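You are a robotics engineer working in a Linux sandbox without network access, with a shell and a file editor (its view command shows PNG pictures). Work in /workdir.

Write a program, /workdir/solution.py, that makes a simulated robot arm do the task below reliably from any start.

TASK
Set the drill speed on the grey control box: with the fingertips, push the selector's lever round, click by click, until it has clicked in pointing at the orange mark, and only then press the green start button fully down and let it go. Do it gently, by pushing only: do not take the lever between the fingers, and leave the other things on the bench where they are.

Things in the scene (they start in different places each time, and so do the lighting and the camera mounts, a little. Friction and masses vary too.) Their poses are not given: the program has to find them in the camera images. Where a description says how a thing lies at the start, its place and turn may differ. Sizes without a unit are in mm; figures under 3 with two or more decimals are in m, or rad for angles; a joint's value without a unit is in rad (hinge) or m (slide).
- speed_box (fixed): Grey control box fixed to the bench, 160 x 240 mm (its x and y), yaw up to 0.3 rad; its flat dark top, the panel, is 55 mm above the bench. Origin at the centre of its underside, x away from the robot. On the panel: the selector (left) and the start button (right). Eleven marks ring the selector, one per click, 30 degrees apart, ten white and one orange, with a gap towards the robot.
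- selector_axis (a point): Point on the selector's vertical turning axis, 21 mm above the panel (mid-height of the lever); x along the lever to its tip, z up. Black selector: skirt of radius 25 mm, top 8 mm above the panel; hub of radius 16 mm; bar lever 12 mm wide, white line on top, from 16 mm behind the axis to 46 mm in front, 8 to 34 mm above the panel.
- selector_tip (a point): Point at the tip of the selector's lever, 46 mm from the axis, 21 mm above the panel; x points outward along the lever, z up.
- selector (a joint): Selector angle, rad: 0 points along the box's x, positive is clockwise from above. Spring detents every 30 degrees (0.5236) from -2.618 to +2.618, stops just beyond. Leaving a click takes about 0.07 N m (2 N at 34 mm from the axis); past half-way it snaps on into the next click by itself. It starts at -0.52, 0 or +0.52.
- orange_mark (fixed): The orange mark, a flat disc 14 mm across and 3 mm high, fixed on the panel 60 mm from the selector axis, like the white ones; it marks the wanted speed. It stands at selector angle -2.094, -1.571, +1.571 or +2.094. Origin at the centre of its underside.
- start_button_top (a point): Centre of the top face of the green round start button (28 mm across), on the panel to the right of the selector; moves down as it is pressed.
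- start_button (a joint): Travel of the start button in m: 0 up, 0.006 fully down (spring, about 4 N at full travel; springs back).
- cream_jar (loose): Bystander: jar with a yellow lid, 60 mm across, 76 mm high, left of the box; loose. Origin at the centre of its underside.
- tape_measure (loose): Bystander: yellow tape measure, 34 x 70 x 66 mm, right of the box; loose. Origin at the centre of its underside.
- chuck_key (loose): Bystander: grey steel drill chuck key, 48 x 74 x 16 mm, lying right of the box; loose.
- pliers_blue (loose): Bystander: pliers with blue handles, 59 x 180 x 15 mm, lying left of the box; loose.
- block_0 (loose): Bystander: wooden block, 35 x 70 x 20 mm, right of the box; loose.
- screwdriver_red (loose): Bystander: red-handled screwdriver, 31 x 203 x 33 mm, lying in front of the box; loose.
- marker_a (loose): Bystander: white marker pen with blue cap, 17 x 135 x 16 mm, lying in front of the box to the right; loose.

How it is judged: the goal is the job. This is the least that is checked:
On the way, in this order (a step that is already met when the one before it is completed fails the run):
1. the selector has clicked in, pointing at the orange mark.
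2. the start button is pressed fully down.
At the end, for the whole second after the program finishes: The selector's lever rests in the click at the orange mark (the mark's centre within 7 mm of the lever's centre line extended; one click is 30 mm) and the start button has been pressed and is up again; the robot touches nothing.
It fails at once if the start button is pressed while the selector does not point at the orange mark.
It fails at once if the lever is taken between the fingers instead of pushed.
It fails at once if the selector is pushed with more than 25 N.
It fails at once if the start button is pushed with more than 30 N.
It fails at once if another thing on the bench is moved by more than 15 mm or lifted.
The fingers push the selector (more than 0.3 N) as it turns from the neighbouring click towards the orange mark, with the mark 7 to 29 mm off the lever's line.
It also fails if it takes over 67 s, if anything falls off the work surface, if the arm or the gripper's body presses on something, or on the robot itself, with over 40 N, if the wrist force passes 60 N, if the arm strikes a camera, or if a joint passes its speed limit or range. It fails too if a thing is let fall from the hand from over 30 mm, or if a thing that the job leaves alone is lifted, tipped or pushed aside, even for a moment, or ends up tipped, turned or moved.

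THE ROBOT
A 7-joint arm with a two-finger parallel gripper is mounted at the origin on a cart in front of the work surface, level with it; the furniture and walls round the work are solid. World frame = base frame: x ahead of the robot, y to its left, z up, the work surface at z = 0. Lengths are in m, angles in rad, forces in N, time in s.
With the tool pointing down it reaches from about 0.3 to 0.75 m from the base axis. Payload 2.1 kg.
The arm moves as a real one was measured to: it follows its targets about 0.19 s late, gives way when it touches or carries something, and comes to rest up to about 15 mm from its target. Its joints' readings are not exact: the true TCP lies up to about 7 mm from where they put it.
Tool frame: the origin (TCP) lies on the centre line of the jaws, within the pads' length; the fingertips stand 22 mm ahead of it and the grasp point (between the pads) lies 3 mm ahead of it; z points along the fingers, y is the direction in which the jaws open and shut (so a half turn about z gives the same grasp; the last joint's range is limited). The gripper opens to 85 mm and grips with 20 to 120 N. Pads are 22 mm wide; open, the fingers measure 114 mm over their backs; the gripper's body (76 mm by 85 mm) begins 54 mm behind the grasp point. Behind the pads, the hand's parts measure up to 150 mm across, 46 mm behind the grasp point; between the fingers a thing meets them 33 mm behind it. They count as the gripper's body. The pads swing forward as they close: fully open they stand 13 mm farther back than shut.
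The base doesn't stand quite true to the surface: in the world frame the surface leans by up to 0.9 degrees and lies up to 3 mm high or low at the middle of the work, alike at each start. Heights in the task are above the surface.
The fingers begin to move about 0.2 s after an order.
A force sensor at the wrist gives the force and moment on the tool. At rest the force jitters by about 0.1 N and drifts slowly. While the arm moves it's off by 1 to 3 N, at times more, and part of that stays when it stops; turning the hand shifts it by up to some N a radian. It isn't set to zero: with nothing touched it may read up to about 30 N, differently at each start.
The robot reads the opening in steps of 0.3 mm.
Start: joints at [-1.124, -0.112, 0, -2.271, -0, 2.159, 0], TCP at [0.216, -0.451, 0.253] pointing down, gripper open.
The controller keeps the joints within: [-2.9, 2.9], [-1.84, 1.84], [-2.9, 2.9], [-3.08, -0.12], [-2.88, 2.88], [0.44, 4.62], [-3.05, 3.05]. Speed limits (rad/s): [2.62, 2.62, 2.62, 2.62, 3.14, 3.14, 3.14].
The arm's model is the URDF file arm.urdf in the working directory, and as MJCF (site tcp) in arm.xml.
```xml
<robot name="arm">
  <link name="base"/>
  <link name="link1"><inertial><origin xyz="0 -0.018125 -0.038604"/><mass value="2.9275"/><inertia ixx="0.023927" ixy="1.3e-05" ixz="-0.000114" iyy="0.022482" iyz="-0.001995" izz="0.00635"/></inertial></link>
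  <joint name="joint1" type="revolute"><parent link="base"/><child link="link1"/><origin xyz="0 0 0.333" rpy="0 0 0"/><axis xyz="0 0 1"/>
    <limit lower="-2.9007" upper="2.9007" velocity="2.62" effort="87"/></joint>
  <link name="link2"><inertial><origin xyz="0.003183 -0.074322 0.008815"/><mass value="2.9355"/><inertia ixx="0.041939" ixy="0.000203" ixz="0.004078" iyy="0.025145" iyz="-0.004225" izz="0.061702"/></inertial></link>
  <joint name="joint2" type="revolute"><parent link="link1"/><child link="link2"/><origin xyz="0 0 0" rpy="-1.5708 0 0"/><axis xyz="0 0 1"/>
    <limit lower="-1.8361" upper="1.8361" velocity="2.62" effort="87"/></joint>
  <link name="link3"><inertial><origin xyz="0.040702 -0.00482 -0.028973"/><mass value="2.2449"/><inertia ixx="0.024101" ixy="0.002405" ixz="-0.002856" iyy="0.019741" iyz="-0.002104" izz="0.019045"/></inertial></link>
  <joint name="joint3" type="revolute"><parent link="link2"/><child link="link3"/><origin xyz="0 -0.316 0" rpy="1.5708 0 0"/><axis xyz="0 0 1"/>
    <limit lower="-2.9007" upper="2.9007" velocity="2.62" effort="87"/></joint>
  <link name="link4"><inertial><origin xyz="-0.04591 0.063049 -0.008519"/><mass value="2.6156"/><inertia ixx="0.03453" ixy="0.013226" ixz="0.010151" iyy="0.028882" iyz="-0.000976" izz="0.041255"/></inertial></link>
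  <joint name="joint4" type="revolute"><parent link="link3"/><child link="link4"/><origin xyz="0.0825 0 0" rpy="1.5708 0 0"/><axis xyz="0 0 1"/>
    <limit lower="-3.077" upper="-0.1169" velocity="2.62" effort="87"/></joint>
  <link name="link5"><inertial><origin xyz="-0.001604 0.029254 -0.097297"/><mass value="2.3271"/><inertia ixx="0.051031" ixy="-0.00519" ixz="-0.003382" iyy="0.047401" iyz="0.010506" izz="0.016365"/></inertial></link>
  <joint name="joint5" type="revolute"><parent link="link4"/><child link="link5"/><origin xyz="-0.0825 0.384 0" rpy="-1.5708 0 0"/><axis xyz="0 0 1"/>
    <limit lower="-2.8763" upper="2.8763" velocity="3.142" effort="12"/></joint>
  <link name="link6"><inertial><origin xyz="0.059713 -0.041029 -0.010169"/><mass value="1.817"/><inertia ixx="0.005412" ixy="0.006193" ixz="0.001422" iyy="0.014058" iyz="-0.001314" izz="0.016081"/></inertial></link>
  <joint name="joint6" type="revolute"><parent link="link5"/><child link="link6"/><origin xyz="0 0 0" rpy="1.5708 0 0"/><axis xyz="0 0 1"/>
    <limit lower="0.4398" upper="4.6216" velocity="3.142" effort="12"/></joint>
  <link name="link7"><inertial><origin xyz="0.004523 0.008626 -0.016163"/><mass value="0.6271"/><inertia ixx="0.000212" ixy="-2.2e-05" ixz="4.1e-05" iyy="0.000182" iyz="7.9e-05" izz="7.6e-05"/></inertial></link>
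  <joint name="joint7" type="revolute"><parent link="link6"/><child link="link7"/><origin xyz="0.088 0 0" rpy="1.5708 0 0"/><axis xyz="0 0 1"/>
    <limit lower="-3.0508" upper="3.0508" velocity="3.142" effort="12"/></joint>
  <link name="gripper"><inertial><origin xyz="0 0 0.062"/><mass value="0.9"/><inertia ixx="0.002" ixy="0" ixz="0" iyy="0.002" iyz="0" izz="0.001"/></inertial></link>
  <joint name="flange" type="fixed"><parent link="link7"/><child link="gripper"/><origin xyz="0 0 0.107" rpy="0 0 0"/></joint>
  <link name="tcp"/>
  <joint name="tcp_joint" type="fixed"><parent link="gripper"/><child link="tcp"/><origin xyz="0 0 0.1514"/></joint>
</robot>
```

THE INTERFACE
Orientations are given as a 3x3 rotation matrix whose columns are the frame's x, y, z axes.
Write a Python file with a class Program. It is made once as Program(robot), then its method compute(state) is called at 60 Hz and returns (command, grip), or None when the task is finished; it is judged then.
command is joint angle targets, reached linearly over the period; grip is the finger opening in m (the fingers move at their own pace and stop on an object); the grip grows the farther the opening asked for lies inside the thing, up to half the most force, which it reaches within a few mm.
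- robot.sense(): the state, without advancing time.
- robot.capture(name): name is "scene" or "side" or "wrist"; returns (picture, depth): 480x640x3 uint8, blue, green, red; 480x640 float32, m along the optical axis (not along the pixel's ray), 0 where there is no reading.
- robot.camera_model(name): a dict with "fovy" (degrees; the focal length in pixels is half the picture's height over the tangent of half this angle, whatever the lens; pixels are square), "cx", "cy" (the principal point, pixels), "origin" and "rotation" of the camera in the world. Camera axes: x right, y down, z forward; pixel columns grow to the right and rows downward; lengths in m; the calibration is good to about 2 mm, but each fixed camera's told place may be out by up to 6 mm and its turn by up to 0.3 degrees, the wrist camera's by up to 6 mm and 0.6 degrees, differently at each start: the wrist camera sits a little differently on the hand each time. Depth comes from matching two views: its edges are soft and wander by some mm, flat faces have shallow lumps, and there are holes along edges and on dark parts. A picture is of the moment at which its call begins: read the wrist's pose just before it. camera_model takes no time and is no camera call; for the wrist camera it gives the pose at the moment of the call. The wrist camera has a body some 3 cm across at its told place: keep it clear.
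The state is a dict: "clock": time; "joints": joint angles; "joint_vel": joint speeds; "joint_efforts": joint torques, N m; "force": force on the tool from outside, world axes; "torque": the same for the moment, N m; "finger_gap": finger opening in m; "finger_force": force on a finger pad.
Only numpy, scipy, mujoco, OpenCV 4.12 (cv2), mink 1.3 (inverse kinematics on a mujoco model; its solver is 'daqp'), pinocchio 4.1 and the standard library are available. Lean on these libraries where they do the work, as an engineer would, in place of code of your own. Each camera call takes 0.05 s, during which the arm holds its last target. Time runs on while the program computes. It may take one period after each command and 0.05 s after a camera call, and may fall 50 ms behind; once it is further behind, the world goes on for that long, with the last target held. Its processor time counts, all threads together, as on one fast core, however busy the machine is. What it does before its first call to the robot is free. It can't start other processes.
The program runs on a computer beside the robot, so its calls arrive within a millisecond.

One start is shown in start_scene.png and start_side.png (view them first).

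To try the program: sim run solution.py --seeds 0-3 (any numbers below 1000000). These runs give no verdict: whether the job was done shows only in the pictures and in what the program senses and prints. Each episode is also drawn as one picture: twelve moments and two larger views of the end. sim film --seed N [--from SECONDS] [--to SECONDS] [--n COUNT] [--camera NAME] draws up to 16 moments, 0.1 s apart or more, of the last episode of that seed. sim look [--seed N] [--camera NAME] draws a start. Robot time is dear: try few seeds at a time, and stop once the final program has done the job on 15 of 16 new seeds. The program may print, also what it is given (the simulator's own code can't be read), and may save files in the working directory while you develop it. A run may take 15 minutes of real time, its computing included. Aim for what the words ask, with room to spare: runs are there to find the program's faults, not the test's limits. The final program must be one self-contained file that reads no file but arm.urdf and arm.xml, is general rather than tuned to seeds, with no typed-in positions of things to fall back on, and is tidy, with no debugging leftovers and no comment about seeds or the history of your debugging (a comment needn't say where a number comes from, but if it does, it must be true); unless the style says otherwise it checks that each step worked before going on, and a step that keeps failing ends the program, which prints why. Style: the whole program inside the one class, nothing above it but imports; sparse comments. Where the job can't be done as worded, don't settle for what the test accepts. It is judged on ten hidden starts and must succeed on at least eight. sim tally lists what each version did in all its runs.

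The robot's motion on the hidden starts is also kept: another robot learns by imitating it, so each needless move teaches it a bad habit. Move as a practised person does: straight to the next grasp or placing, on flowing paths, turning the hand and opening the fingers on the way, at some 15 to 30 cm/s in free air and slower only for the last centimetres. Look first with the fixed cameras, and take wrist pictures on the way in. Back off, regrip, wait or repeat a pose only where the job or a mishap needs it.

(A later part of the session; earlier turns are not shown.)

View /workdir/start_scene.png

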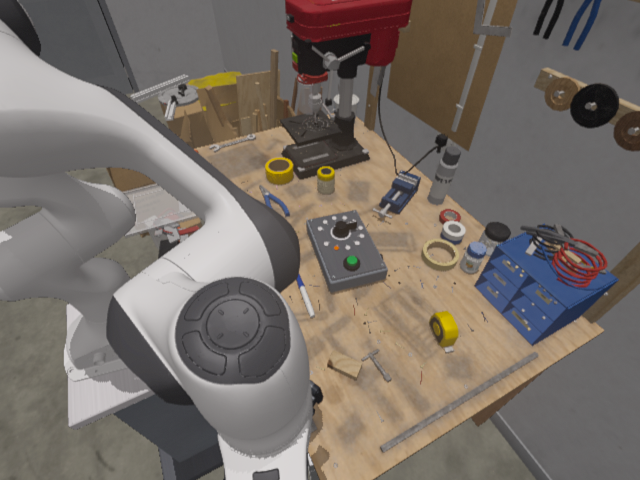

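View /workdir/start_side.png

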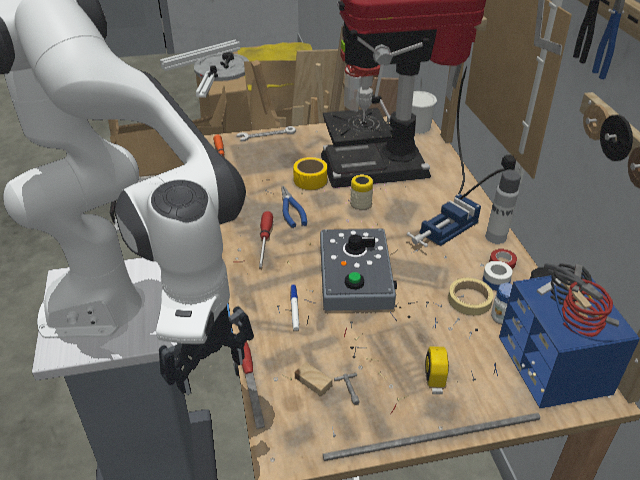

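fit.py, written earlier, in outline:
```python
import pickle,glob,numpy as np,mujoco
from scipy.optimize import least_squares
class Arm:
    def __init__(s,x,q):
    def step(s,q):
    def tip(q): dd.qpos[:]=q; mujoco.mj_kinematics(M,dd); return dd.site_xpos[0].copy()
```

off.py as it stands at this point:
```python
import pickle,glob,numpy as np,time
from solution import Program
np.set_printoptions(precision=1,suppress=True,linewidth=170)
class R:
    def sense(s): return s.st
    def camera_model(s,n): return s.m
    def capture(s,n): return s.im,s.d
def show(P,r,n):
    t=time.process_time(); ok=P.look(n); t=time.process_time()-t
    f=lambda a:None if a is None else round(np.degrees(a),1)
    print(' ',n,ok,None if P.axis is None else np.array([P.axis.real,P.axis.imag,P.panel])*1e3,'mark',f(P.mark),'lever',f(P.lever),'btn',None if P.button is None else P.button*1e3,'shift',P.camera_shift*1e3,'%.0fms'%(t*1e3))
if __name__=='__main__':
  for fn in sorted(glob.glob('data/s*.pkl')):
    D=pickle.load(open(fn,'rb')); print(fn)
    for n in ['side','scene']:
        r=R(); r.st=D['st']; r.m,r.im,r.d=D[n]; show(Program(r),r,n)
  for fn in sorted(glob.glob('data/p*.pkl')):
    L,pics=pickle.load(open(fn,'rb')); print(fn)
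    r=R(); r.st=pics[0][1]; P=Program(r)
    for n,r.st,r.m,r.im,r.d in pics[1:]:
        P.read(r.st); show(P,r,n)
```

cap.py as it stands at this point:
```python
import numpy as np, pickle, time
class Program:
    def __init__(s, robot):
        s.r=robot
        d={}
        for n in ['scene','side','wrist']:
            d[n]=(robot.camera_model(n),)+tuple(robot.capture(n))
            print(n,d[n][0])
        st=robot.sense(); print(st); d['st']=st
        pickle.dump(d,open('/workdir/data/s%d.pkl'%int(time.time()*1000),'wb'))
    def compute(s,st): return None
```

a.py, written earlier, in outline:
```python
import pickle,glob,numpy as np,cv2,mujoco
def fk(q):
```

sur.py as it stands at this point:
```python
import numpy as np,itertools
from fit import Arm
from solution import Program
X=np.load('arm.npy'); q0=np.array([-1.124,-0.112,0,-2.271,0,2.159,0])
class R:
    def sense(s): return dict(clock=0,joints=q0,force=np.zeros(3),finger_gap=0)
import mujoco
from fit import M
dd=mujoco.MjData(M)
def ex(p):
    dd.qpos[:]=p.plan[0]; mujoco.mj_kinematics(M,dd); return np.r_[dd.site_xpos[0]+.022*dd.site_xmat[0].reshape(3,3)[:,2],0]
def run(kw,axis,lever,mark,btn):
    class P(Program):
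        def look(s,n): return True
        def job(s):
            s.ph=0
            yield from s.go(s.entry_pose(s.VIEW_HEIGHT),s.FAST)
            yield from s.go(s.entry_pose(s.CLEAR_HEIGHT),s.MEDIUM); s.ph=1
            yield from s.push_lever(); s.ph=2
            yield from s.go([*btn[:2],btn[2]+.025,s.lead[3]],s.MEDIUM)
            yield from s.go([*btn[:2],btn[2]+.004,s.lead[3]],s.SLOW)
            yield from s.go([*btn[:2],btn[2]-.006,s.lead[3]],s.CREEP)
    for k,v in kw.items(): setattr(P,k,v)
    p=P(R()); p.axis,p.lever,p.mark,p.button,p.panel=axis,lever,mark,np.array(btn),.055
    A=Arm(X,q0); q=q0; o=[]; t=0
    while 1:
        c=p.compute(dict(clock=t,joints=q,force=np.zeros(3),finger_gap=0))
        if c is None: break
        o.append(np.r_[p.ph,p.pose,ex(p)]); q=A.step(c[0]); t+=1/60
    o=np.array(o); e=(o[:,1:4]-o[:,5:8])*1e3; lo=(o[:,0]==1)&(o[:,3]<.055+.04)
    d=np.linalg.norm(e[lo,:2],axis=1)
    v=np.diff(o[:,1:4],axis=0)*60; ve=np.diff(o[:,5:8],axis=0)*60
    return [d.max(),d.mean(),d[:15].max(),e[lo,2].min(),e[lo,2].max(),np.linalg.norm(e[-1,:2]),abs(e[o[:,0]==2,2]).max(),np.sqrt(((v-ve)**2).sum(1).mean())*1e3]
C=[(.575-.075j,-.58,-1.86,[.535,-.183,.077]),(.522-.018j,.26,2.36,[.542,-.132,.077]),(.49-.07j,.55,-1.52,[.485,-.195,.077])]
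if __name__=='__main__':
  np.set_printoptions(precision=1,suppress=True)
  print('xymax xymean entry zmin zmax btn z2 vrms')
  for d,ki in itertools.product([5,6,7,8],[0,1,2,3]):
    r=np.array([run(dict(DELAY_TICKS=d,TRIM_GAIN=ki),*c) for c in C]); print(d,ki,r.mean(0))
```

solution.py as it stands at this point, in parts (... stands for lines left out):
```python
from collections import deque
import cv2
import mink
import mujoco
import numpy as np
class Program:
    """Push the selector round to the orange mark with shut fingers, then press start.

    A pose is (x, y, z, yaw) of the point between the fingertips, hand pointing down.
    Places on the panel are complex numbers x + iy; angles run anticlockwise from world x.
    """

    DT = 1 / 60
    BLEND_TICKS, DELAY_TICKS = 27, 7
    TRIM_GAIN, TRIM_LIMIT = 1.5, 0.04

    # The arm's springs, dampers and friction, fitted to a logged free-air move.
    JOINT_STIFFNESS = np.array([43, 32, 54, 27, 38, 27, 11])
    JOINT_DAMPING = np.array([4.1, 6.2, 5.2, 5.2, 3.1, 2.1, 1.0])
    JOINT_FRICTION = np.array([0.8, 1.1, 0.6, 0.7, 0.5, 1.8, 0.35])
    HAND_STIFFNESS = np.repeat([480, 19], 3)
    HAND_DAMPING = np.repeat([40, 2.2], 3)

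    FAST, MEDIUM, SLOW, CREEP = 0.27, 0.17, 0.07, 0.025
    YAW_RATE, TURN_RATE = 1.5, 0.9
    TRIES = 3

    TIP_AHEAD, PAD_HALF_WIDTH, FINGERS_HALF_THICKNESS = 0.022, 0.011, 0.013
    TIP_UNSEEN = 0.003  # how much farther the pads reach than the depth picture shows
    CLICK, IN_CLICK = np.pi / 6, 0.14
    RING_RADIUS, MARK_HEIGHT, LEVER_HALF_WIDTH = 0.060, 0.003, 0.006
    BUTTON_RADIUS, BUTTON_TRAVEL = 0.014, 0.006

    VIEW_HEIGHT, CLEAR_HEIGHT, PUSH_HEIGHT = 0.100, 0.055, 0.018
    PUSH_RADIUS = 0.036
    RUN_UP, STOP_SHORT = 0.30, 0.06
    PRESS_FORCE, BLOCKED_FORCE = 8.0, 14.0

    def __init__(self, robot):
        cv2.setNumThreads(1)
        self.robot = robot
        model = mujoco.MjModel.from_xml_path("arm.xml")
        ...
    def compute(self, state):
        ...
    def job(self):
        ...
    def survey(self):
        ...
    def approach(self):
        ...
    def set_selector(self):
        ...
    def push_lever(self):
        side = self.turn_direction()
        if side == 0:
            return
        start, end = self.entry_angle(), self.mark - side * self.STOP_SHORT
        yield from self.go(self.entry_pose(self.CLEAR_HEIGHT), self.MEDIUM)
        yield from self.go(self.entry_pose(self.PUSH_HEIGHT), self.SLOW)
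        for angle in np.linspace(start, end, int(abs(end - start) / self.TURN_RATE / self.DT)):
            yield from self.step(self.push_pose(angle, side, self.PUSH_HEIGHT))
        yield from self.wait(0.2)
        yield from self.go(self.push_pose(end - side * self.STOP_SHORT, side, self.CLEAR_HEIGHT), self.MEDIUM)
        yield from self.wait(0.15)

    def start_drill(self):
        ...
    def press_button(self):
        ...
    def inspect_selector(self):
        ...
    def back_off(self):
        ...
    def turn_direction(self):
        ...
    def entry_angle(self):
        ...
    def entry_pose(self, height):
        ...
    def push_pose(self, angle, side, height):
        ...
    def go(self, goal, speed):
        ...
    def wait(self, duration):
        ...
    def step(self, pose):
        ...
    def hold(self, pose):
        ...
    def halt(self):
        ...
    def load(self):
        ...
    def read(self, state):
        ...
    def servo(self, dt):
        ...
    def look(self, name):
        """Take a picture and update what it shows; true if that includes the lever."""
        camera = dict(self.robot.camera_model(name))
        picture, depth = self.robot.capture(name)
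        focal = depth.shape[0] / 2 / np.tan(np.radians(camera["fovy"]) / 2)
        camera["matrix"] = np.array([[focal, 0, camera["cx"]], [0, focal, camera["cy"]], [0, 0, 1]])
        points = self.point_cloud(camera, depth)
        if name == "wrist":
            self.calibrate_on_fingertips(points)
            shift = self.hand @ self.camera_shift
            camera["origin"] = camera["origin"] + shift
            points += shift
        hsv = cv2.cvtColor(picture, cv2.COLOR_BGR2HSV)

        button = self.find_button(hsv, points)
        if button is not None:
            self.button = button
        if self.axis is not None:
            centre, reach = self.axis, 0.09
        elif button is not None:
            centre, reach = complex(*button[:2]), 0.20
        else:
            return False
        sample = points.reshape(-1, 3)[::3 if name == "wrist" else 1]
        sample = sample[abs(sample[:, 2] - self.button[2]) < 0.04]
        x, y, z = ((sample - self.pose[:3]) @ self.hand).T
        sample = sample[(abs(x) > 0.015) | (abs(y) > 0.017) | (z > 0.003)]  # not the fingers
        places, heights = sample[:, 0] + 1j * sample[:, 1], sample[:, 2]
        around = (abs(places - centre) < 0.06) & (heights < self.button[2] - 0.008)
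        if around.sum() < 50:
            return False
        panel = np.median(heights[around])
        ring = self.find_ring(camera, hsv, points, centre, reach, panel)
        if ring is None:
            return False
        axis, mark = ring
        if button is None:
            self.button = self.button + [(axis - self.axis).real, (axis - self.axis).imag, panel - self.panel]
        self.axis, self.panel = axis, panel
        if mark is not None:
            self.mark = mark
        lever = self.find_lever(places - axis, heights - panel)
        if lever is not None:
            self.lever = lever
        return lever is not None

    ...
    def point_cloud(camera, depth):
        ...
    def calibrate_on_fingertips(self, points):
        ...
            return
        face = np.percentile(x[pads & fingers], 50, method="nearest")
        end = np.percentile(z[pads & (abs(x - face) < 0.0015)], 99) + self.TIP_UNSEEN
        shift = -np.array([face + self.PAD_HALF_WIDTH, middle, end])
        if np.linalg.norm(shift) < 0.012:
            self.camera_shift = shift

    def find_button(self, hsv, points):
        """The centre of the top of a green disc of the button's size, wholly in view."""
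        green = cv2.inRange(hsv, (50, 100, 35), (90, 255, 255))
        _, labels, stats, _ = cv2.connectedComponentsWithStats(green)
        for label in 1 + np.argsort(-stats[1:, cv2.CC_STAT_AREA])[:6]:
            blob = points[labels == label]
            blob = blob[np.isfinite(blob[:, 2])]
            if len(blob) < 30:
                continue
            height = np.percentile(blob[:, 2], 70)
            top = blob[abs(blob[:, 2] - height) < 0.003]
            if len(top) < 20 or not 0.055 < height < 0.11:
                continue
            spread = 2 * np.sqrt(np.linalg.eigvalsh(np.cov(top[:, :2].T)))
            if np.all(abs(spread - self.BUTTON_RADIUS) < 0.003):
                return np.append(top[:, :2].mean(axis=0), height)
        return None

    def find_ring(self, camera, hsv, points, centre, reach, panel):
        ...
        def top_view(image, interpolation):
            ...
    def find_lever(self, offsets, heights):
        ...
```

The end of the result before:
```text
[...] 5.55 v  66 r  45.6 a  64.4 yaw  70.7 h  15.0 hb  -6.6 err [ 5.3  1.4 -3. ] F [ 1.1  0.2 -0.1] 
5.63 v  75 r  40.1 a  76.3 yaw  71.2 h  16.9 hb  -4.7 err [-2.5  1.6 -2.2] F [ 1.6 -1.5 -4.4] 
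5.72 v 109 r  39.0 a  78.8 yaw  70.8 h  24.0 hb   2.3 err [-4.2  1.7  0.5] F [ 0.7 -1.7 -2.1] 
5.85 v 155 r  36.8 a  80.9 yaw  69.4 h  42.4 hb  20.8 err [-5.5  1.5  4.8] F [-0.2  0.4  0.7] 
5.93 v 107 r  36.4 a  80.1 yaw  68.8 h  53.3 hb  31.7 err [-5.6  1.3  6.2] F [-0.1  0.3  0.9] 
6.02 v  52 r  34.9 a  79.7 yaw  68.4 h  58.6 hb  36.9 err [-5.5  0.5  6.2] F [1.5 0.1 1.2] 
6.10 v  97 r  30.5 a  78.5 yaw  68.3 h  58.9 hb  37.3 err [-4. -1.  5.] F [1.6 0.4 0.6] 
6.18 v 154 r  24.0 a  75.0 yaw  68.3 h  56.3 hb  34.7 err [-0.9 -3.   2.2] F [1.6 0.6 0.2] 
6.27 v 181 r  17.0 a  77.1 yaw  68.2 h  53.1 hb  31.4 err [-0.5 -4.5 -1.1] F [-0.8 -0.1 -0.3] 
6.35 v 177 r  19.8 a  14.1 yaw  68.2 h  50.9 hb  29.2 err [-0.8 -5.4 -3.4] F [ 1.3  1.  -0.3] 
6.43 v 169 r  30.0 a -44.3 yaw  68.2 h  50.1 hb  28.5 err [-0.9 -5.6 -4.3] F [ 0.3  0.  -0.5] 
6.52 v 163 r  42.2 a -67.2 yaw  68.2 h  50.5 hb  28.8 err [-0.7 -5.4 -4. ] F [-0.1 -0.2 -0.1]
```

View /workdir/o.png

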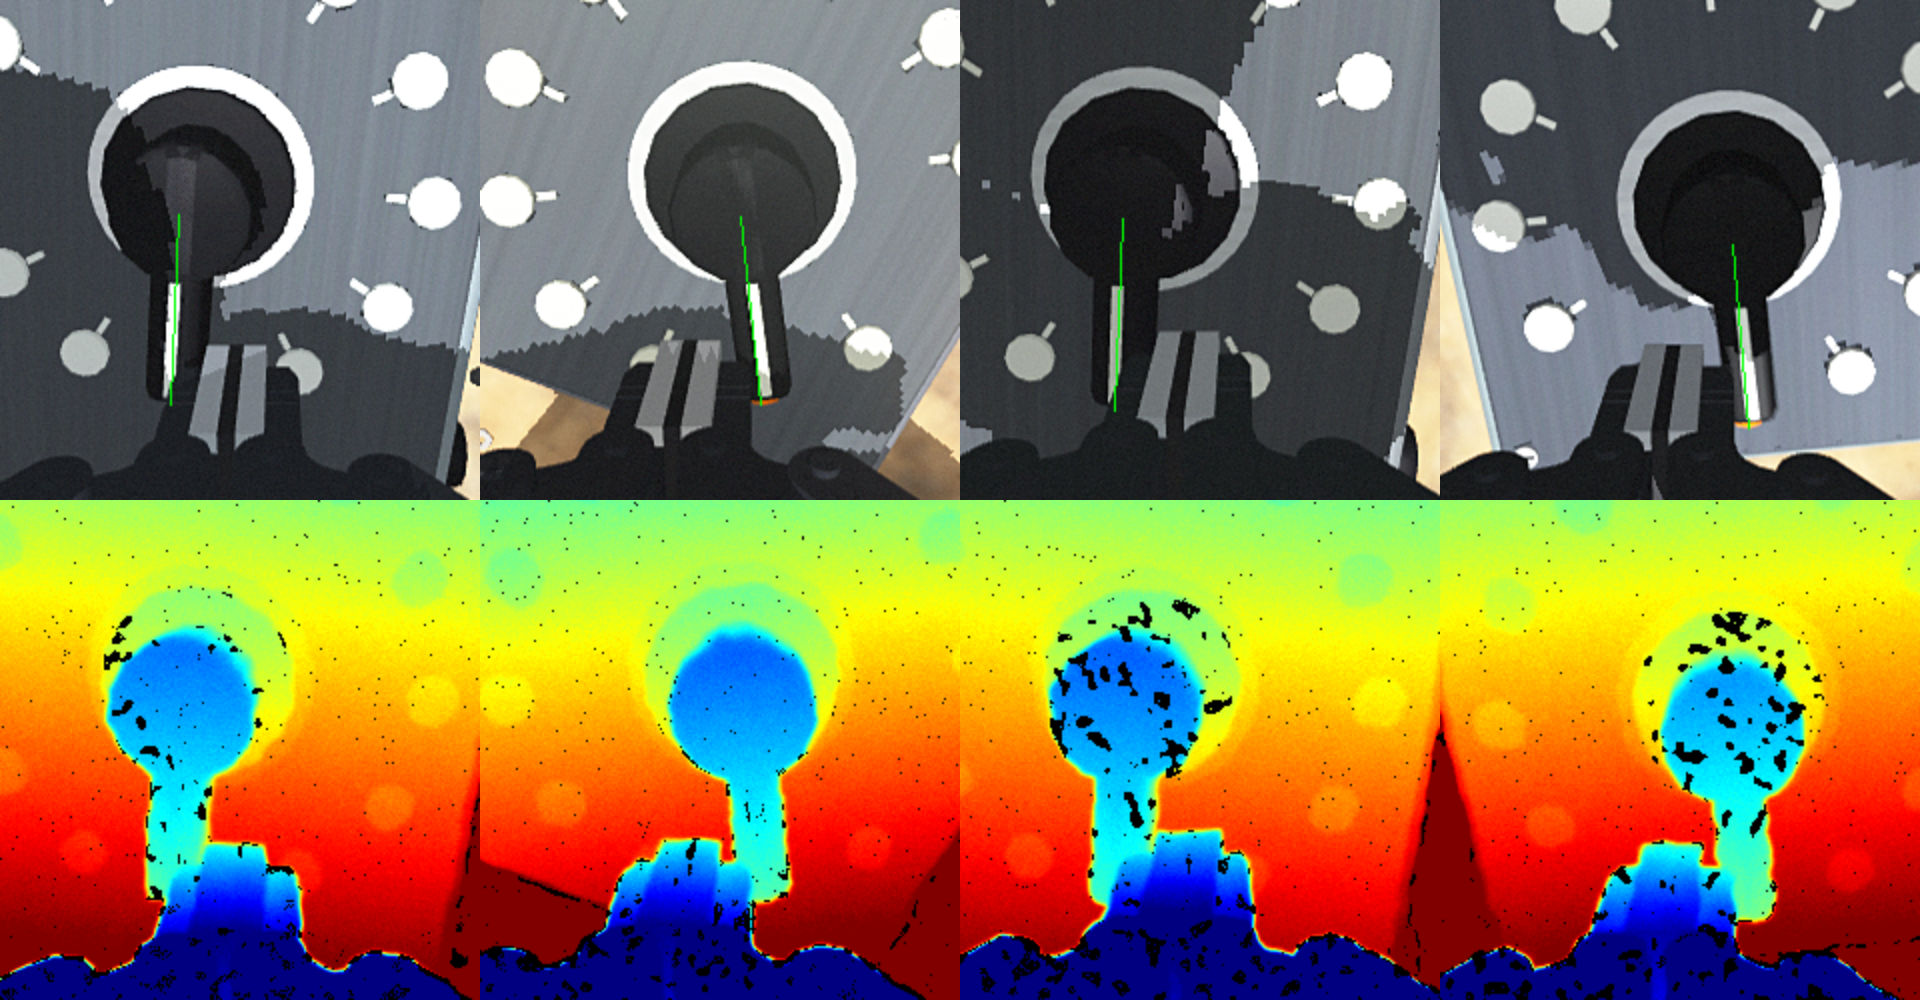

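```bash
cd /workdir; cat > fit2.py <<'E'
from fit import *
from multiprocessing import Pool
S=[]
L,_=pickle.load(open(sorted(glob.glob('data/p*.pkl'))[0],'rb'))
S.append((np.array([l[0]['clock'] for l in L]),np.array([l[1] for l in L]),np.array([l[0]['joints'] for l in L]),np.zeros((len(L),3)),np.ones(len(L))))
for fn in sorted(glob.glob('data/r179922449*.pkl')):
    L,_=pickle.load(open(fn,'rb')); L=L[:-1]
    c=np.array([l['pose'][2]-l['panel']<.03 for l in L])
    S.append((np.array([l['t'] for l in L]),np.array([l['cmd'][0] for l in L]),np.array([l['q'] for l in L]),np.array([l['load'] for l in L])*c[:,None],np.where(c,.5,1)*np.array([0 if l['pressing'] else 1 for l in L])))
dd=mujoco.MjData(M)
def tip(q): dd.qpos[:]=q; mujoco.mj_kinematics(M,dd); return dd.site_xpos[0].copy()
TY=[np.array([tip(y) for y in s[2]]) for s in S]
def one(x,k):
    t,Q,Y,F,W=S[k]; n=np.r_[np.round(np.diff(t)*60).astype(int),1]; n[0]=1
    A=Arm(x,Y[0]); o=[]; q=Y[0]
    for i in range(min(800,len(t))):
        if W[i]==0: break
        o.append(W[i]*np.r_[q-Y[i],3*(tip(q)-TY[k][i])])
        A.d.xfrc_applied[A.b]=np.r_[F[i],np.cross([0,0,-.11],F[i])]
        for j in range(n[i]): q=A.step(Q[i] if j==n[i]-1 else Q[max(i-1,0)])
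    return np.array(o)*1e3
def res(x): return np.concatenate([one(x,k).ravel() for k in range(len(S))])
def jac(x):
    h=np.maximum(.03*abs(x),.03); R=pool.map(res,[x]+[x+h[i]*np.eye(20)[i] for i in range(20)])
    return (np.array(R[1:])-R[0]).T/h
if __name__=='__main__':
    pool=Pool(4); x0=np.load('arm.npy')
    for k in range(5): print(one(x0,k).std(0))
    x0[10:12]=.5;x0[17:19]=0
    r=least_squares(res,x0,jac,max_nfev=25,bounds=([0]*13+[-3]*7,[12]+[5]*19))
    print(r.x); np.save('arm2.npy',r.x)
    for k in range(5): print(one(r.x,k).std(0))
E
OMP_NUM_THREADS=1 timeout 1500 python fit2.py
```

```text
[0.451 1.69  0.236 1.441 0.04  1.527 0.594 0.773 0.784 1.025]
[ 0.694  2.471  0.141  5.826  0.013 20.105  0.955  7.546  1.919  4.265]
[ 0.818  2.327  0.111  7.746  0.011 27.281  0.771  9.39   1.996  4.193]
[ 0.923  1.708  0.042  5.845  0.021 18.858  1.093  5.627  1.869  3.4  ]
[ 0.983  1.819  0.05   5.282  0.022 17.541  0.854  5.548  1.835  3.307]
[ 4.672  0.985  0.596  1.159  1.015  1.103  0.891  1.095  0.64   0.71   0.369  0.74   0.37   0.107  1.244  0.112 -0.838 -0.025 -0.176  0.061]
[0.451 1.875 0.225 1.605 0.07  1.431 0.473 1.004 0.737 1.059]
[0.472 1.96  0.152 1.948 0.094 1.284 0.407 0.973 0.996 1.269]
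[0.496 1.909 0.108 2.208 0.092 0.853 0.373 2.024 1.192 0.905]
[0.772 1.581 0.031 1.791 0.038 1.34  0.617 1.391 1.33  0.85 ]
[0.69  1.416 0.029 1.682 0.153 0.92  0.605 1.405 1.435 0.783]
```

```bash
cd /workdir; python - <<'E'
s=open('solution.py').read()
def rep(a,b):
    global s
    assert a in s,a
    s=s.replace(a,b)
rep("[43, 32, 54, 27, 38, 27, 11]","[39, 30, 49, 25, 34, 25, 10]")
rep("[4.1, 6.2, 5.2, 5.2, 3.1, 2.1, 1.0]","[4, 6, 5, 5, 3, 2, 1]")
rep("[0.8, 1.1, 0.6, 0.7, 0.5, 1.8, 0.35]","[0.85, 1.05, 0.6, 0.7, 0.35, 0.7, 0.35]")
rep("[480, 19]","[450, 17]"); rep("[40, 2.2]","[41, 2.2]")
rep("fitted to a logged free-air move","fitted to logs of its motion")
rep("RING_RADIUS, MARK_HEIGHT, LEVER_HALF_WIDTH = 0.060, 0.003, 0.006","RING_RADIUS, MARK_HEIGHT = 0.060, 0.003\n    LEVER_HALF_WIDTH, LEVER_TOP = 0.006, 0.034")
rep("RUN_UP, STOP_SHORT = 0.30, 0.06","RUN_UP, STOP_SHORT, STAND_OFF = 0.30, 0.07, 0.18")
rep("end - side * self.STOP_SHORT, side","self.mark - side * self.STAND_OFF, side")
rep('''        if lever is not None:
            self.lever = lever
        return lever is not None
''','''        if lever is None:
            return False
        self.lever = self.find_white_line(camera, hsv, lever) if name == "wrist" else lever
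        return True
''')
rep("self.find_button(hsv, points)",'self.find_button(hsv, points, 0.002 if name == "wrist" else 0.005)')
rep("def find_button(self, hsv, points):","def find_button(self, hsv, points, tolerance):")
rep("self.BUTTON_RADIUS) < 0.003","self.BUTTON_RADIUS) < tolerance")
rep("top = blob[abs(blob[:, 2] - height) < 0.003]","top = blob[abs(blob[:, 2] - height) < tolerance + 0.001]")
rep("not 0.055 < height < 0.11","not 0.05 < height < 0.11")
s+='''
    def find_white_line(self, camera, hsv, guess):
        """The angle of the line on the lever's top, or the guess if no line stands out near it."""
        angles = guess + np.radians(np.arange(-12, 12.1, 0.5))
        strip = np.linspace(0.020, 0.040, 11) + 1j * np.array([[0], [-0.0035], [0.0035]])
        places = self.axis + np.exp(1j * angles)[:, None, None] * strip
        points = np.stack([places.real, places.imag, np.full(places.shape, self.panel + self.LEVER_TOP)], axis=-1)
        pixels = (points - camera["origin"]) @ camera["rotation"] @ camera["matrix"].T
        pixels = (pixels[..., :2] / pixels[..., 2:]).astype(np.float32).reshape(len(angles), -1, 2)
        value = cv2.remap(hsv, pixels, None, cv2.INTER_LINEAR)[..., 2].reshape(places.shape).astype(float)
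        contrast = np.median(value[:, 0] - value[:, 1:].max(axis=1), axis=1)
        return angles[contrast > 0.7 * contrast.max()].mean() if contrast.max() > 30 else guess
'''
open('solution.py','w').write(s)
E
sed -i 's/arm.npy/arm2.npy/; s/\[5,6,7,8\],\[0,1,2,3\]/[6,7],[1,1.5,2.5]/' sur.py; OMP_NUM_THREADS=1 python sur.py
cat > off2.py <<'E'
from off import *
import sys
for fn in sys.argv[1:]:
    L,pics=pickle.load(open(fn,'rb')); print(fn)
    r=R(); r.st=pics[0][1]; P=Program(r)
    for n,r.st,r.m,r.im,r.d in pics:
        P.read(r.st); show(P,r,n)
E
OMP_NUM_THREADS=1 python off2.py data/r179922449*.pkl; sim run cap.py --seeds 10-21 >/dev/null; OMP_NUM_THREADS=1 python off.py | grep -v wrist | head -48 | cut -c1-90
```

```text
xymax xymean entry zmin zmax btn z2 vrms
6 1 [ 1.6  0.7  1.3 -1.4  0.9  0.2  2.5  9.1]
6 1.5 [ 1.5  0.6  1.4 -1.3  1.   0.7  2.6  9.5]
6 2.5 [ 1.6  0.6  1.6 -1.2  1.2  1.5  2.7 10.4]
7 1 [ 5.1  1.5  5.1 -0.1  2.1  1.6  3.  11.1]
7 1.5 [ 5.3  1.1  5.3 -0.5  2.   2.1  3.  11.8]
7 2.5 [ 4.5  1.1  4.5 -1.   2.1  2.7  3.  13. ]
data/r1799224493658.pkl
  side True [574.4 -68.5  56.5] mark -106.7 lever -41.1 btn [ 531.1 -179.3   75.4] shift [0. 0. 0.] 22ms
  wrist True [577.4 -75.5  57.8] mark -106.3 lever -31.0 btn [ 533.5 -183.7   81.1] shift [-3.8  2.2  2.1] 14ms
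  wrist True [577.5 -76.   58.9] mark -106.8 lever -30.2 btn [ 534.4 -183.3   82.2] shift [-3.8  2.3  2.5] 13ms
  wrist True [578.6 -73.2  58.4] mark -106.8 lever -107.8 btn [ 535.5 -180.6   81.7] shift [-3.8  2.3  2.5] 9ms
  wrist True [576.2 -73.2  57.4] mark -106.0 lever -104.5 btn [ 534.5 -181.7   80. ] shift [-3.8  2.2  1.9] 13ms
data/r1799224495191.pkl
  side True [524.2 -16.9  54.5] mark 135.2 lever 13.8 btn [ 545.7 -138.1   73.5] shift [0. 0. 0.] 19ms
  wrist True [521.3 -18.2  56.9] mark 135.5 lever 16.3 btn [ 542.8 -139.4   75.9] shift [-2.9 -3.7  2. ] 13ms
  wrist True [522.2 -18.3  57.4] mark 135.3 lever 16.3 btn [ 541.9 -132.5   80.2] shift [-2.8 -3.7  2.3] 13ms
  wrist True [522.9 -15.9  57.9] mark 135.3 lever 137.7 btn [ 542.5 -130.    80.7] shift [-2.8 -3.7  2.3] 11ms
  wrist False [522.9 -15.9  57.9] mark 135.3 lever 137.7 btn [ 543.4 -133.4   79.1] shift [-2.8 -3.6  2.3] 11ms
data/r1799224496982.pkl
  side True [493.5 -77.1  50. ] mark -87.3 lever 30.2 btn [ 490.2 -194.5   66.2] shift [0. 0. 0.] 17ms
  scene True [489.7 -76.   53.3] mark -87.1 lever 29.5 btn [ 484.3 -194.2   72.8] shift [0. 0. 0.] 8ms
  wrist False [488.7 -82.6  56.9] mark -87.6 lever 29.5 btn [ 482.9 -198.    79.5] shift [-0.1  0.2  3.8] 14ms
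  wrist True [489.4 -81.5  58. ] mark -87.6 lever 33.1 btn [ 483.8 -197.6   80.4] shift [-0.2  0.3  3.4] 15ms
  wrist True [490.3 -80.5  57.4] mark -87.6 lever -89.0 btn [ 484.7 -196.6   79.8] shift [-0.2  0.3  3.4] 13ms
  wrist True [488.4 -81.4  56. ] mark -87.6 lever -86.5 btn [ 482.8 -197.5   78.3] shift [-0.1  0.1  3.8] 15ms
data/r1799224497746.pkl
  side True [506.6 -58.2  55.1] mark 76.3 lever -54.0 btn [ 468.6 -172.7   75.9] shift [0. 0. 0.] 18ms
  scene True [499.2 -63.8  56.2] mark 75.9 lever -44.1 btn [ 461.4 -174.9   74.7] shift [0. 0. 0.] 8ms
  wrist True [503.1 -71.8  56.5] mark 75.4 lever -45.0 btn [ 462.4 -182.8   78.1] shift [-5.   1.1  0.1] 15ms
  wrist True [502.5 -72.6  57.4] mark 75.4 lever -44.9 btn [ 462.7 -181.7   79.1] shift [-5.   1.6 -0.3] 13ms
  wrist True [503.3 -71.9  58.4] mark 75.4 lever 77.1 btn [ 463.6 -180.9   80. ] shift [-5.   1.6 -0.3] 12ms
  wrist False [503.3 -71.9  58.4] mark 75.4 lever 77.1 btn [ 462.3 -184.2   79.3] shift [-5.   1.  -0.8] 12ms
data/s1799223886659.pkl
  side True [493.8 -76.2  49.1] mark -87.2 lever 31.9 btn [ 488.6 -195.7   65.3] shift [0.
  scene True [490.3 -75.1  51.7] mark -87.2 lever 32.1 btn [ 483.9 -194.7   71.7] shift [0
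data/s1799223886674.pkl
  side True [574.4 -68.1  56.1] mark -106.6 lever -43.7 btn [ 529.9 -180.5   76.2] shift [
  scene True [577.2 -68.6  58.9] mark -106.9 lever -39.0 btn [ 531.  -181.6   79.9] shift 
data/s1799223886882.pkl
  side True [524.7 -15.5  53.2] mark 135.2 lever 8.2 btn [ 546.3 -135.1   70.7] shift [0. 
  scene True [526.   -8.9  51.3] mark 135.7 lever 7.3 btn [ 545.3 -127.9   74.2] shift [0.
data/s1799223887850.pkl
  side True [507.3 -55.6  52.9] mark None lever -56.5 btn [ 469.5 -173.1   72.3] shift [0.
  scene True [500.3 -61.7  53.5] mark 76.1 lever -49.4 btn [ 461.5 -174.3   76.3] shift [0
data/s1799224613867.pkl
  side True [556.   86.8  62.9] mark -101.9 lever 7.6 btn [522.3 -26.5  84.3] shift [0. 0.
  scene True [561.6  85.9  61.4] mark -102.3 lever -4.8 btn [526.7 -30.   82.8] shift [0. 
data/s1799224614510.pkl
  side False None mark None lever None btn None shift [0. 0. 0.] 10ms
  scene True [638.8 212.7  54.5] mark -131.1 lever -46.3 btn [603.6  95.8  74.6] shift [0.
data/s1799224614736.pkl
  side True [590.1 -25.2  56.3] mark 81.8 lever -45.8 btn [ 564.6 -140.    75.9] shift [0.
  scene True [592.1 -25.7  56.9] mark 81.7 lever -51.8 btn [ 563.2 -141.8   79. ] shift [0
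data/s1799224615302.pkl
  side True [532.3 -59.9  61.4] mark -105.8 lever -12.6 btn [ 488.5 -171.    82.8] shift [
  scene True [526.6 -61.2  53.8] mark -106.1 lever -20.1 btn [ 483.1 -173.7   75.5] shift 
data/s1799224620247.pkl
  side True [522.4 126.5  52.2] mark -77.3 lever 14.1 btn [536.1   8.2  73. ] shift [0. 0.
  scene True [522.2 129.4  60.1] mark -77.7 lever 8.3 btn [538.4  10.6  79.5] shift [0. 0.
data/s1799224622561.pkl
  side True [485.2 -84.2  56.2] mark -94.6 lever -3.7 btn [ 464.1 -202.9   77.2] shift [0.
  scene True [491.1 -73.   56.3] mark -94.2 lever -10.4 btn [ 470.9 -192.1   76.7] shift [
data/s1799224622839.pkl
  side True [632.1 -65.2  61.5] mark -125.1 lever 0.1 btn [ 608.8 -183.9   79.5] shift [0.
  scene True [638.7 -49.   49. ] mark -125.6 lever -18.2 btn [ 613.  -170.3   69.6] shift 
data/s1799224624288.pkl
  side False None mark None lever None btn None shift [0. 0. 0.] 8ms
  scene True [570.3 139.3  55.6] mark 104.3 lever -31.2 btn [530.3  22.   79.9] shift [0. 
data/s1799224628584.pkl
  side False None mark None lever None btn None shift [0. 0. 0.] 8ms
  scene True [571.7 120.2  52.6] mark -104.5 lever -54.3 btn [529.3   4.6  74.1] shift [0.
data/s1799224630019.pkl
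  side True [502.1  37.8  51.6] mark -89.1 lever -0.2 btn [493.7 -80.6  71.6] shift [0. 0.
  scene False None mark None lever None btn [490.2 -84.7  77. ] shift [0. 0. 0.] 21ms
data/s1799224630628.pkl
  side False None mark None lever None btn None shift [0. 0. 0.] 8ms
  scene False None mark None lever None btn None shift [0. 0. 0.] 7ms
data/s1799224631174.pkl
  side True [486.3 -60.5  47.4] mark -104.2 lever -19.2 btn [ 446.5 -173.5   66.9] shift [
  scene True [491.9 -61.6  62.6] mark -103.9 lever -27.7 btn [ 452.6 -175.4   83.6] shift
```

```bash
cd /workdir; cat > v5.py <<'E'
import pickle,cv2,numpy as np,sys
from a import cloud
rows=[]
for f in sys.argv[1:]:
    D=pickle.load(open('data/s17992246%s.pkl'%f,'rb')); row=[]
    for n in ['side','scene']:
        m,im,d=D[n]; row.append(im); P=cloud(m,d); P[d==0]=np.nan
        g=cv2.inRange(cv2.cvtColor(im,cv2.COLOR_BGR2HSV),(50,100,35),(90,255,255)); c,l,st,ce=cv2.connectedComponentsWithStats(g)
        for k in 1+np.argsort(-st[1:,4])[:3]:
            b=P[l==k]; b=b[np.isfinite(b[:,2])]
            if len(b)>5:
                h=np.percentile(b[:,2],70); t=b[abs(b[:,2]-h)<.006]
                print(f,n,st[k],len(b),len(t),np.median(b,0)*1e3,2e3*np.sqrt(np.linalg.eigvalsh(np.cov(t[:,:2].T))))
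    rows.append(np.hstack(row))
cv2.imwrite('o.png',np.vstack(rows))
E
python v5.py 14510 24288 30019 30628
```

View /workdir/o.png

```text
14510 side [339 214  11  10  96] 94 77 [600.3 107.7  67.1] [14.2 21.2]
14510 scene [334 199  10   9  70] 70 54 [606.2  97.   72.4] [14.  16.5]
24288 side [315 235  12  11 107] 106 76 [524.9  31.3  69.8] [12.1 20.9]
24288 scene [314 225  10  10  76] 54 41 [529.7  19.6  77.2] [ 9.1 18.4]
30019 side [311 267  12  13 123] 122 104 [492.9 -82.2  69.8] [14.1 18. ]
30019 scene [318 256  12  11 113] 111 80 [492.  -81.8  74.6] [12.9 15.8]
30628 side [286 243  13  11 115] 115 101 [441.9  18.2  70.9] [14.5 20.8]
```

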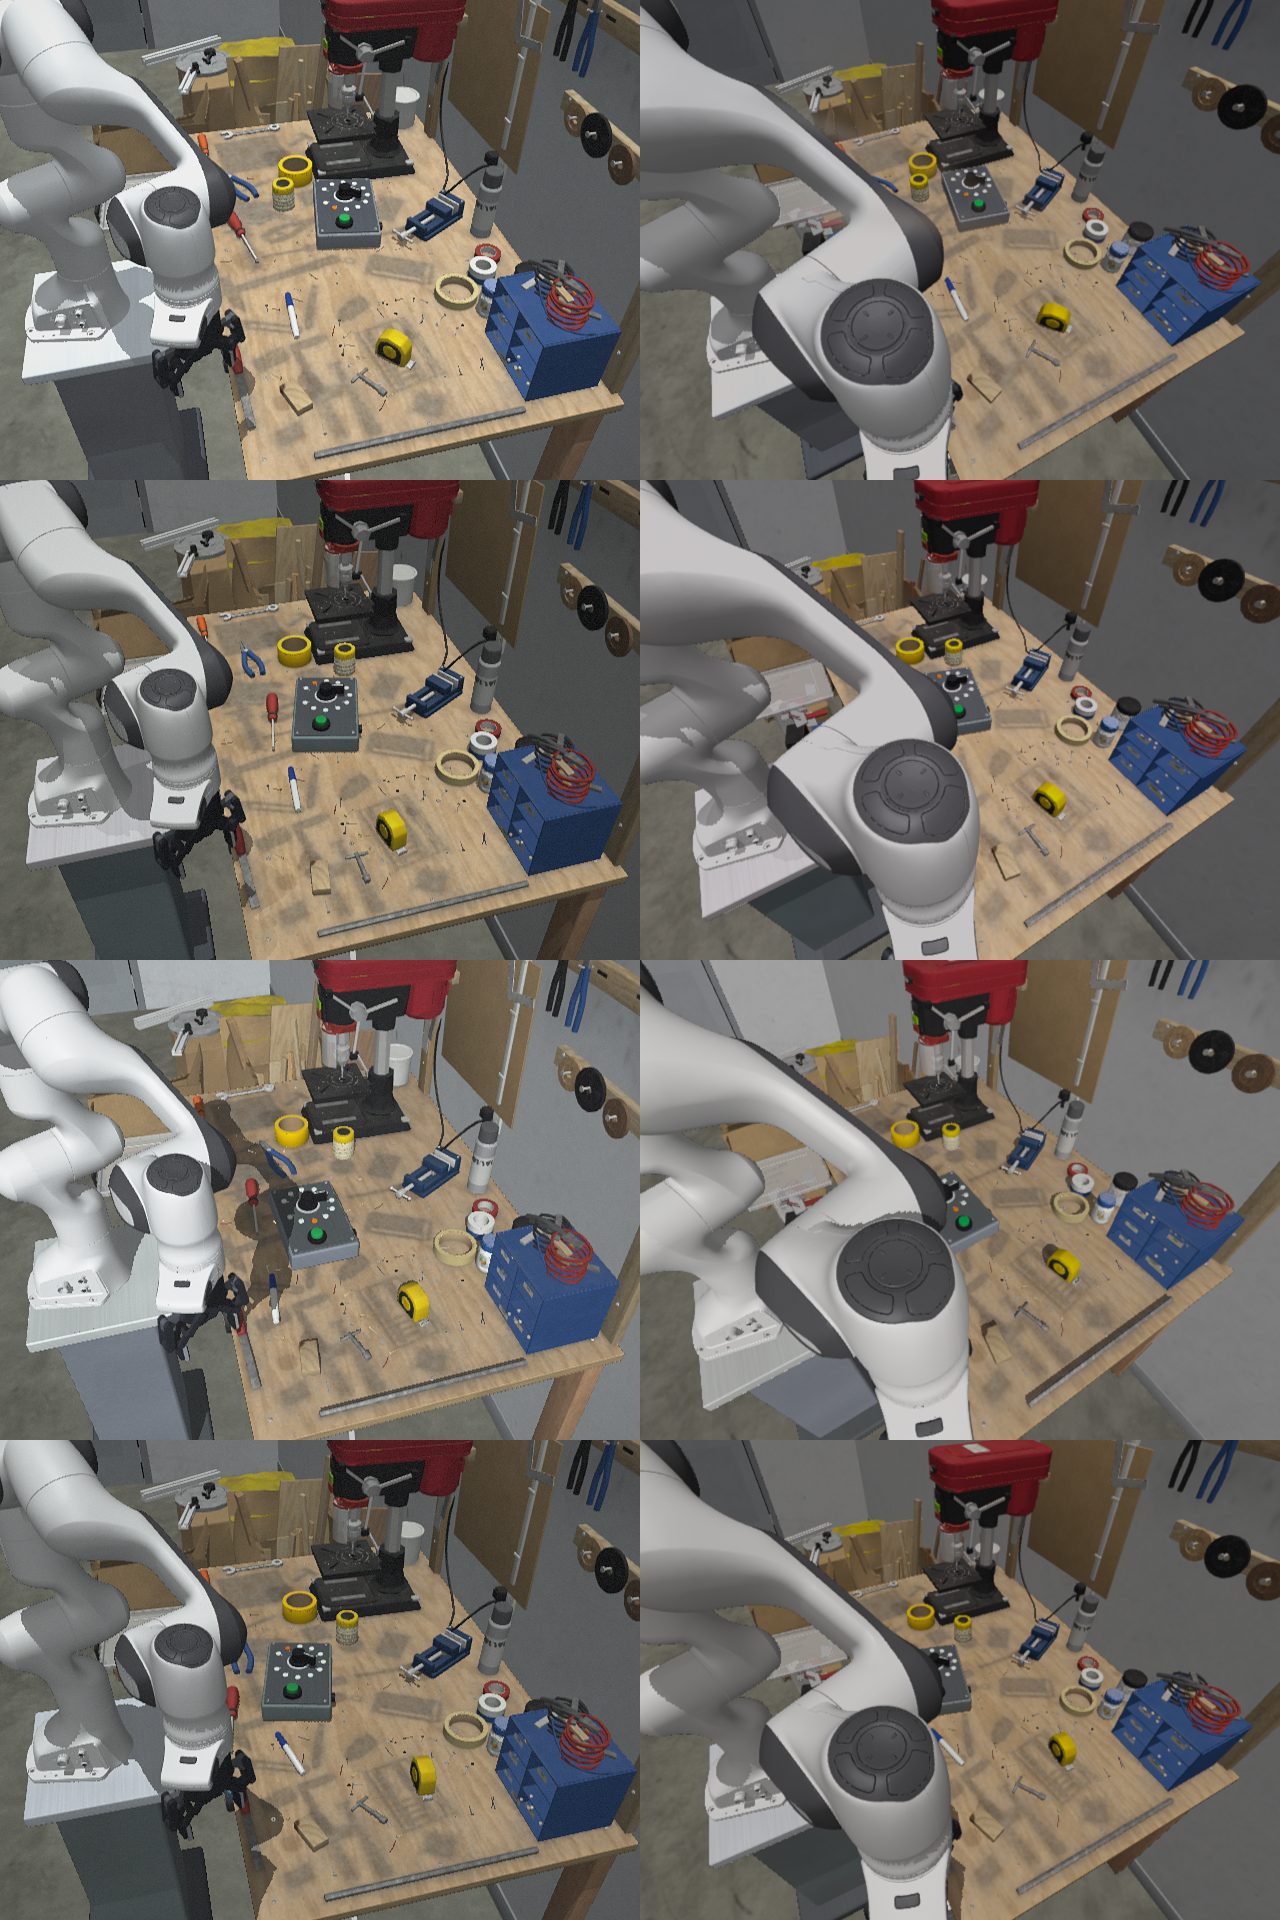

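```bash
cd /workdir; sed -i 's/0.002 if name == "wrist" else 0.005/0.002 if name == "wrist" else 0.011/; s/BLEND_TICKS, DELAY_TICKS = 27, 7/BLEND_TICKS, DELAY_TICKS = 27, 6/' solution.py
OMP_NUM_THREADS=1 python off.py | grep  side | head -16 | cut -c1-100
python - <<'E'
import pickle,numpy as np,cv2
from a import cloud
D=pickle.load(open('data/s1799224614510.pkl','rb'))
for n in ['side','scene']:
    m,im,d=D[n]; P=cloud(m,d)[d>0]
    for z in np.arange(.1,.7,.05):
        Q=P[(P[:,2]>z)&(P[:,2]<z+.05)&(P[:,0]>.45)&(P[:,0]<.85)&(P[:,1]>.1)]
        if len(Q)>20: k=np.argsort(Q[:,1])[5]; print(n,round(z,2),Q[k].round(3),np.percentile(Q[:,0],1).round(3))
E
sh mkdbg.sh; sim run dbg.py --seeds 10-15
```

```text
  side True [493.8 -76.2  49.1] mark -87.1 lever 31.9 btn [ 489.5 -192.1   65.3] shift [0. 0. 0.] 22
  side True [574.4 -68.2  56.2] mark -106.6 lever -43.6 btn [ 530.9 -179.6   76.2] shift [0. 0. 0.] 
  side True [524.6 -15.9  53.3] mark 135.6 lever 8.5 btn [ 546.4 -131.8   70.7] shift [0. 0. 0.] 21m
  side True [507.2 -56.   53. ] mark None lever -58.3 btn [ 468.9 -171.5   72.3] shift [0. 0. 0.] 20
  side True [556.2  87.1  62.8] mark -102.0 lever 8.5 btn [522.  -26.4  84.3] shift [0. 0. 0.] 19ms
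  side True [631.8 224.   51.8] mark -130.8 lever -37.4 btn [600.1 110.7  69.5] shift [0. 0. 0.] 20m
  side True [590.  -25.2  56.2] mark 81.6 lever -45.7 btn [ 562.9 -141.    75.9] shift [0. 0. 0.] 19
  side True [532.3 -60.   61.4] mark -106.0 lever -12.3 btn [ 489.8 -172.    82.8] shift [0. 0. 0.] 
  side True [522.4 126.6  52.3] mark -77.3 lever 14.0 btn [537.1   6.8  73. ] shift [0. 0. 0.] 19ms
  side True [485.1 -84.2  56.3] mark -94.7 lever -3.7 btn [ 464.4 -202.1   77.2] shift [0. 0. 0.] 19
  side True [631.8 -65.5  61.8] mark -125.1 lever -0.5 btn [ 611.5 -179.7   79.5] shift [0. 0. 0.] 1
  side True [567.3 142.3  54.2] mark 104.2 lever -24.4 btn [525.6  32.5  73.1] shift [0. 0. 0.] 20ms
  side True [563.1 123.2  62.8] mark -104.3 lever -53.8 btn [524.3  10.2  81.5] shift [0. 0. 0.] 20m
  side True [502.   37.7  51.6] mark -88.8 lever 2.1 btn [493.4 -81.   71.6] shift [0. 0. 0.] 19ms
  side True [480.9 128.3  56.6] mark 105.2 lever -42.0 btn [441.5  19.7  72.3] shift [0. 0. 0.] 19ms
  side True [486.3 -60.4  47.5] mark -104.1 lever -19.3 btn [ 447.7 -173.3   66.9] shift [0. 0. 0.] 
side 0.1 [0.7 0.4 0.1] 0.598
side 0.15 [0.7 0.4 0.2] 0.621
side 0.2 [0.7 0.4 0.2] 0.649
side 0.25 [0.7 0.4 0.3] 0.643
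side 0.3 [0.7 0.4 0.3] 0.642
side 0.35 [0.7 0.4 0.4] 0.638
side 0.4 [0.8 0.4 0.4] 0.633
side 0.45 [0.8 0.3 0.5] 0.623
side 0.5 [0.8 0.3 0.5] 0.628
scene 0.1 [0.8 0.3 0.1] 0.603
scene 0.15 [0.7 0.4 0.1] 0.608
scene 0.2 [0.7 0.4 0.2] 0.647
scene 0.25 [0.7 0.4 0.3] 0.648
scene 0.3 [0.8 0.4 0.3] 0.647
scene 0.35 [0.7 0.3 0.4] 0.637
scene 0.4 [0.8 0.3 0.4] 0.637
scene 0.45 [0.8 0.3 0.5] 0.629
scene 0.5 [0.8 0.3 0.5] 0.635
seed 10: ran (11.92 s)
  peaks (forces smoothed over 0.04 s; joint_speed as a share of its limit): {'wrist_N': 10.36, 'joint_speed': 0.45}
  printed:
    0.00 side True [555.8  86.1  63.7] mark -102.0 lever 15.2 btn [522.5 -24.3  81.8] shift [0. 0. 0.] h 167
    2.52 wrist True [560.8  75.3  58.2] mark -102.3 lever -60.2 btn [525.5 -35.1  80.9] shift [-4.1 -3.1 -1. ] h 115
    3.40 wrist True [561.2  77.3  60.5] mark -102.0 lever 5.8 btn [526.5 -32.6  83.2] shift [-4.  -3.8 -2.4] h 69
    7.63 wrist True [561.5  78.4  59.8] mark -102.0 lever -102.5 btn [526.8 -31.5  82.5] shift [-4.  -3.8 -2.4] h 32
    10.57 wrist True [559.5  77.5  58.7] mark -102.2 lever -101.6 btn [525.8 -32.8  80.9] shift [-4.1 -3.4 -2.6] h 70
    Done: selector at the orange mark, start button pressed and released.
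    press: peak 12.4 N, depth 7.5, xy err 0.4; other peak 3.6; bottom over panel 15.2
    /workdir/data/r1799224688524.pkl
seed 11: ran (9.7 s)
  peaks (forces smoothed over 0.04 s; joint_speed as a share of its limit): {'wrist_N': 10.6, 'joint_speed': 0.28}
  printed:
    0.00 side True [532.2 -59.6  61.2] mark -105.9 lever -17.9 btn [ 489.7 -171.6   82. ] shift [0. 0. 0.] h 169
    2.03 wrist True [532.7 -62.6  57.9] mark -106.3 lever -16.4 btn [ 488.2 -173.4   79. ] shift [-5.6  2.  -1.7] h 114
    2.33 wrist True [532.9 -63.6  59. ] mark -106.4 lever -16.9 btn [ 488.4 -172.9   80.1] shift [-5.7  1.8 -2.5] h 100
    5.45 wrist True [533.3 -64.6  58.5] mark -106.4 lever -108.2 btn [ 488.8 -174.    79.6] shift [-5.7  1.8 -2.5] h 31
    8.35 wrist True [532.1 -63.4  56.9] mark -105.2 lever -105.7 btn [ 490.  -173.2   78.8] shift [-5.7  1.8 -1.7] h 69
    Done: selector at the orange mark, start button pressed and released.
    press: peak 12.6 N, depth 5.8, xy err 0.3; other peak 2.6; bottom over panel 15.3
    /workdir/data/r1799224687800.pkl
seed 12: ran (10.63 s)
  peaks (forces smoothed over 0.04 s; joint_speed as a share of its limit): {'wrist_N': 9.22, 'joint_speed': 0.36}
  printed:
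    0.00 side True [632.3 225.6  50.7] mark -130.7 lever -42.4 btn [599.4 109.3  67.9] shift [0. 0. 0.] h 180
    3.05 wrist True [639.8 207.1  59.5] mark -131.6 lever -40.4 btn [605.9  95.7  82.8] shift [ 1.4 -0.4  3.9] h 101
    3.30 wrist True [639.8 206.9  61. ] mark -131.6 lever -41.3 btn [605.9  95.9  84. ] shift [ 1.4 -0.1  3.9] h 91
    6.43 wrist True [639.3 208.9  60.6] mark -131.6 lever -131.9 btn [605.5  97.9  83.6] shift [ 1.4 -0.1  3.9] h 32
    9.28 wrist True [639.1 208.4  60.3] mark -131.2 lever -132.2 btn [606.8  96.5  82.6] shift [ 1.5 -0.1  2.9] h 69
    Done: selector at the orange mark, start button pressed and released.
    press: peak 10.7 N, depth 6.7, xy err 0.8; other peak 3.7; bottom over panel 16.3
    /workdir/data/r1799224687034.pkl
seed 13: ran (10.67 s)
  peaks (forces smoothed over 0.04 s; joint_speed as a share of its limit): {'wrist_N': 9.63, 'joint_speed': 0.28}
  printed:
    0.00 side True [590.1 -25.5  56.7] mark 81.7 lever -42.1 btn [ 562.8 -141.9   76.3] shift [0. 0. 0.] h 174
    2.02 wrist True [592.9 -31.8  60.2] mark 81.4 lever -38.3 btn [ 565.6 -148.1   79.8] shift [-0.9  3.1  1.2] h 108
    2.27 wrist True [593.4 -31.9  59.2] mark 81.4 lever -38.7 btn [ 565.4 -144.5   80.6] shift [-0.8  2.9  2.6] h 99
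    5.98 wrist True [593.2 -32.1  60.5] mark 81.4 lever 81.5 btn [ 565.2 -144.6   81.9] shift [-0.8  2.9  2.6] h 30
    9.32 wrist False [593.2 -32.1  60.5] mark 81.4 lever 81.5 btn [ 564.4 -148.2   81. ] shift [-1.   2.9  1.9] h 67
    Done: selector at the orange mark, start button pressed and released.
    press: peak 11.1 N, depth 7.1, xy err 0.5; other peak 3.4; bottom over panel 14.4
    /workdir/data/r1799224688355.pkl
seed 14: ran (10.28 s)
  peaks (forces smoothed over 0.04 s; joint_speed as a share of its limit): {'wrist_N': 10.06, 'joint_speed': 0.28}
  printed:
    0.00 side True [522.9 128.7  50.5] mark -77.4 lever 7.9 btn [537.    7.2  73.2] shift [0. 0. 0.] h 180
    2.60 wrist True [525.9 119.4  58.6] mark -77.9 lever 13.9 btn [539.7   4.5  81.7] shift [-3.3  1.8  1.1] h 102
    2.83 wrist True [526.4 119.7  61.1] mark -77.8 lever 12.7 btn [540.4   4.3  84.1] shift [-3.5  1.9 -0.2] h 92
    5.97 wrist True [526.4 122.   60.7] mark -77.8 lever -77.9 btn [540.4   6.7  83.7] shift [-3.5  1.9 -0.2] h 31
    8.93 wrist True [525.8 121.2  59.2] mark -77.8 lever -77.7 btn [540.5   6.   81.5] shift [-3.5  1.7  0.2] h 71
    Done: selector at the orange mark, start button pressed and released.
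    press: peak 12.0 N, depth 8.3, xy err 0.5; other peak 3.7; bottom over panel 14.7
    /workdir/data/r1799224702537.pkl
seed 15: ran (11.18 s)
  peaks (forces smoothed over 0.04 s; joint_speed as a share of its limit): {'wrist_N': 10.26, 'joint_speed': 0.28}
  printed:
    0.00 side False None mark None lever None btn None shift [0. 0. 0.] h None
    0.00 scene True [570.5 139.3  55.7] mark 104.0 lever -28.5 btn [530.   23.   79.2] shift [0. 0. 0.] h 175
    2.50 wrist True [571.9 135.4  56. ] mark 103.9 lever -21.4 btn [528.1  24.7  79.2] shift [ 0.3 -4.9  5.2] h 110
    2.77 wrist True [572.  134.7  58.3] mark 104.3 lever -14.3 btn [528.9  25.4  81.4] shift [ 0.4 -5.3  4.2] h 97
    6.52 wrist True [570.9 136.4  59.8] mark 104.3 lever 105.0 btn [527.8  27.   82.9] shift [ 0.4 -5.3  4.2] h 29
    9.83 wrist False [570.9 136.4  59.8] mark 104.3 lever 105.0 btn [528.5  24.5  79.8] shift [ 0.3 -5.3  4.3] h 69
    Done: selector at the orange mark, start button pressed and released.
    press: peak 12.3 N, depth 7.6, xy err 0.0; other peak 2.9; bottom over panel 15.5
    /workdir/data/r1799224707762.pkl
seed 10 drawn, picture: /workdir/pics/film_30_10.png
seed 11 drawn, picture: /workdir/pics/film_30_11.png
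seed 12 drawn, picture: /workdir/pics/film_30_12.png
seed 13 drawn, picture: /workdir/pics/film_30_13.png
seed 14 drawn, picture: /workdir/pics/film_30_14.png
seed 15 drawn, picture: /workdir/pics/film_30_15.png
6 run
```

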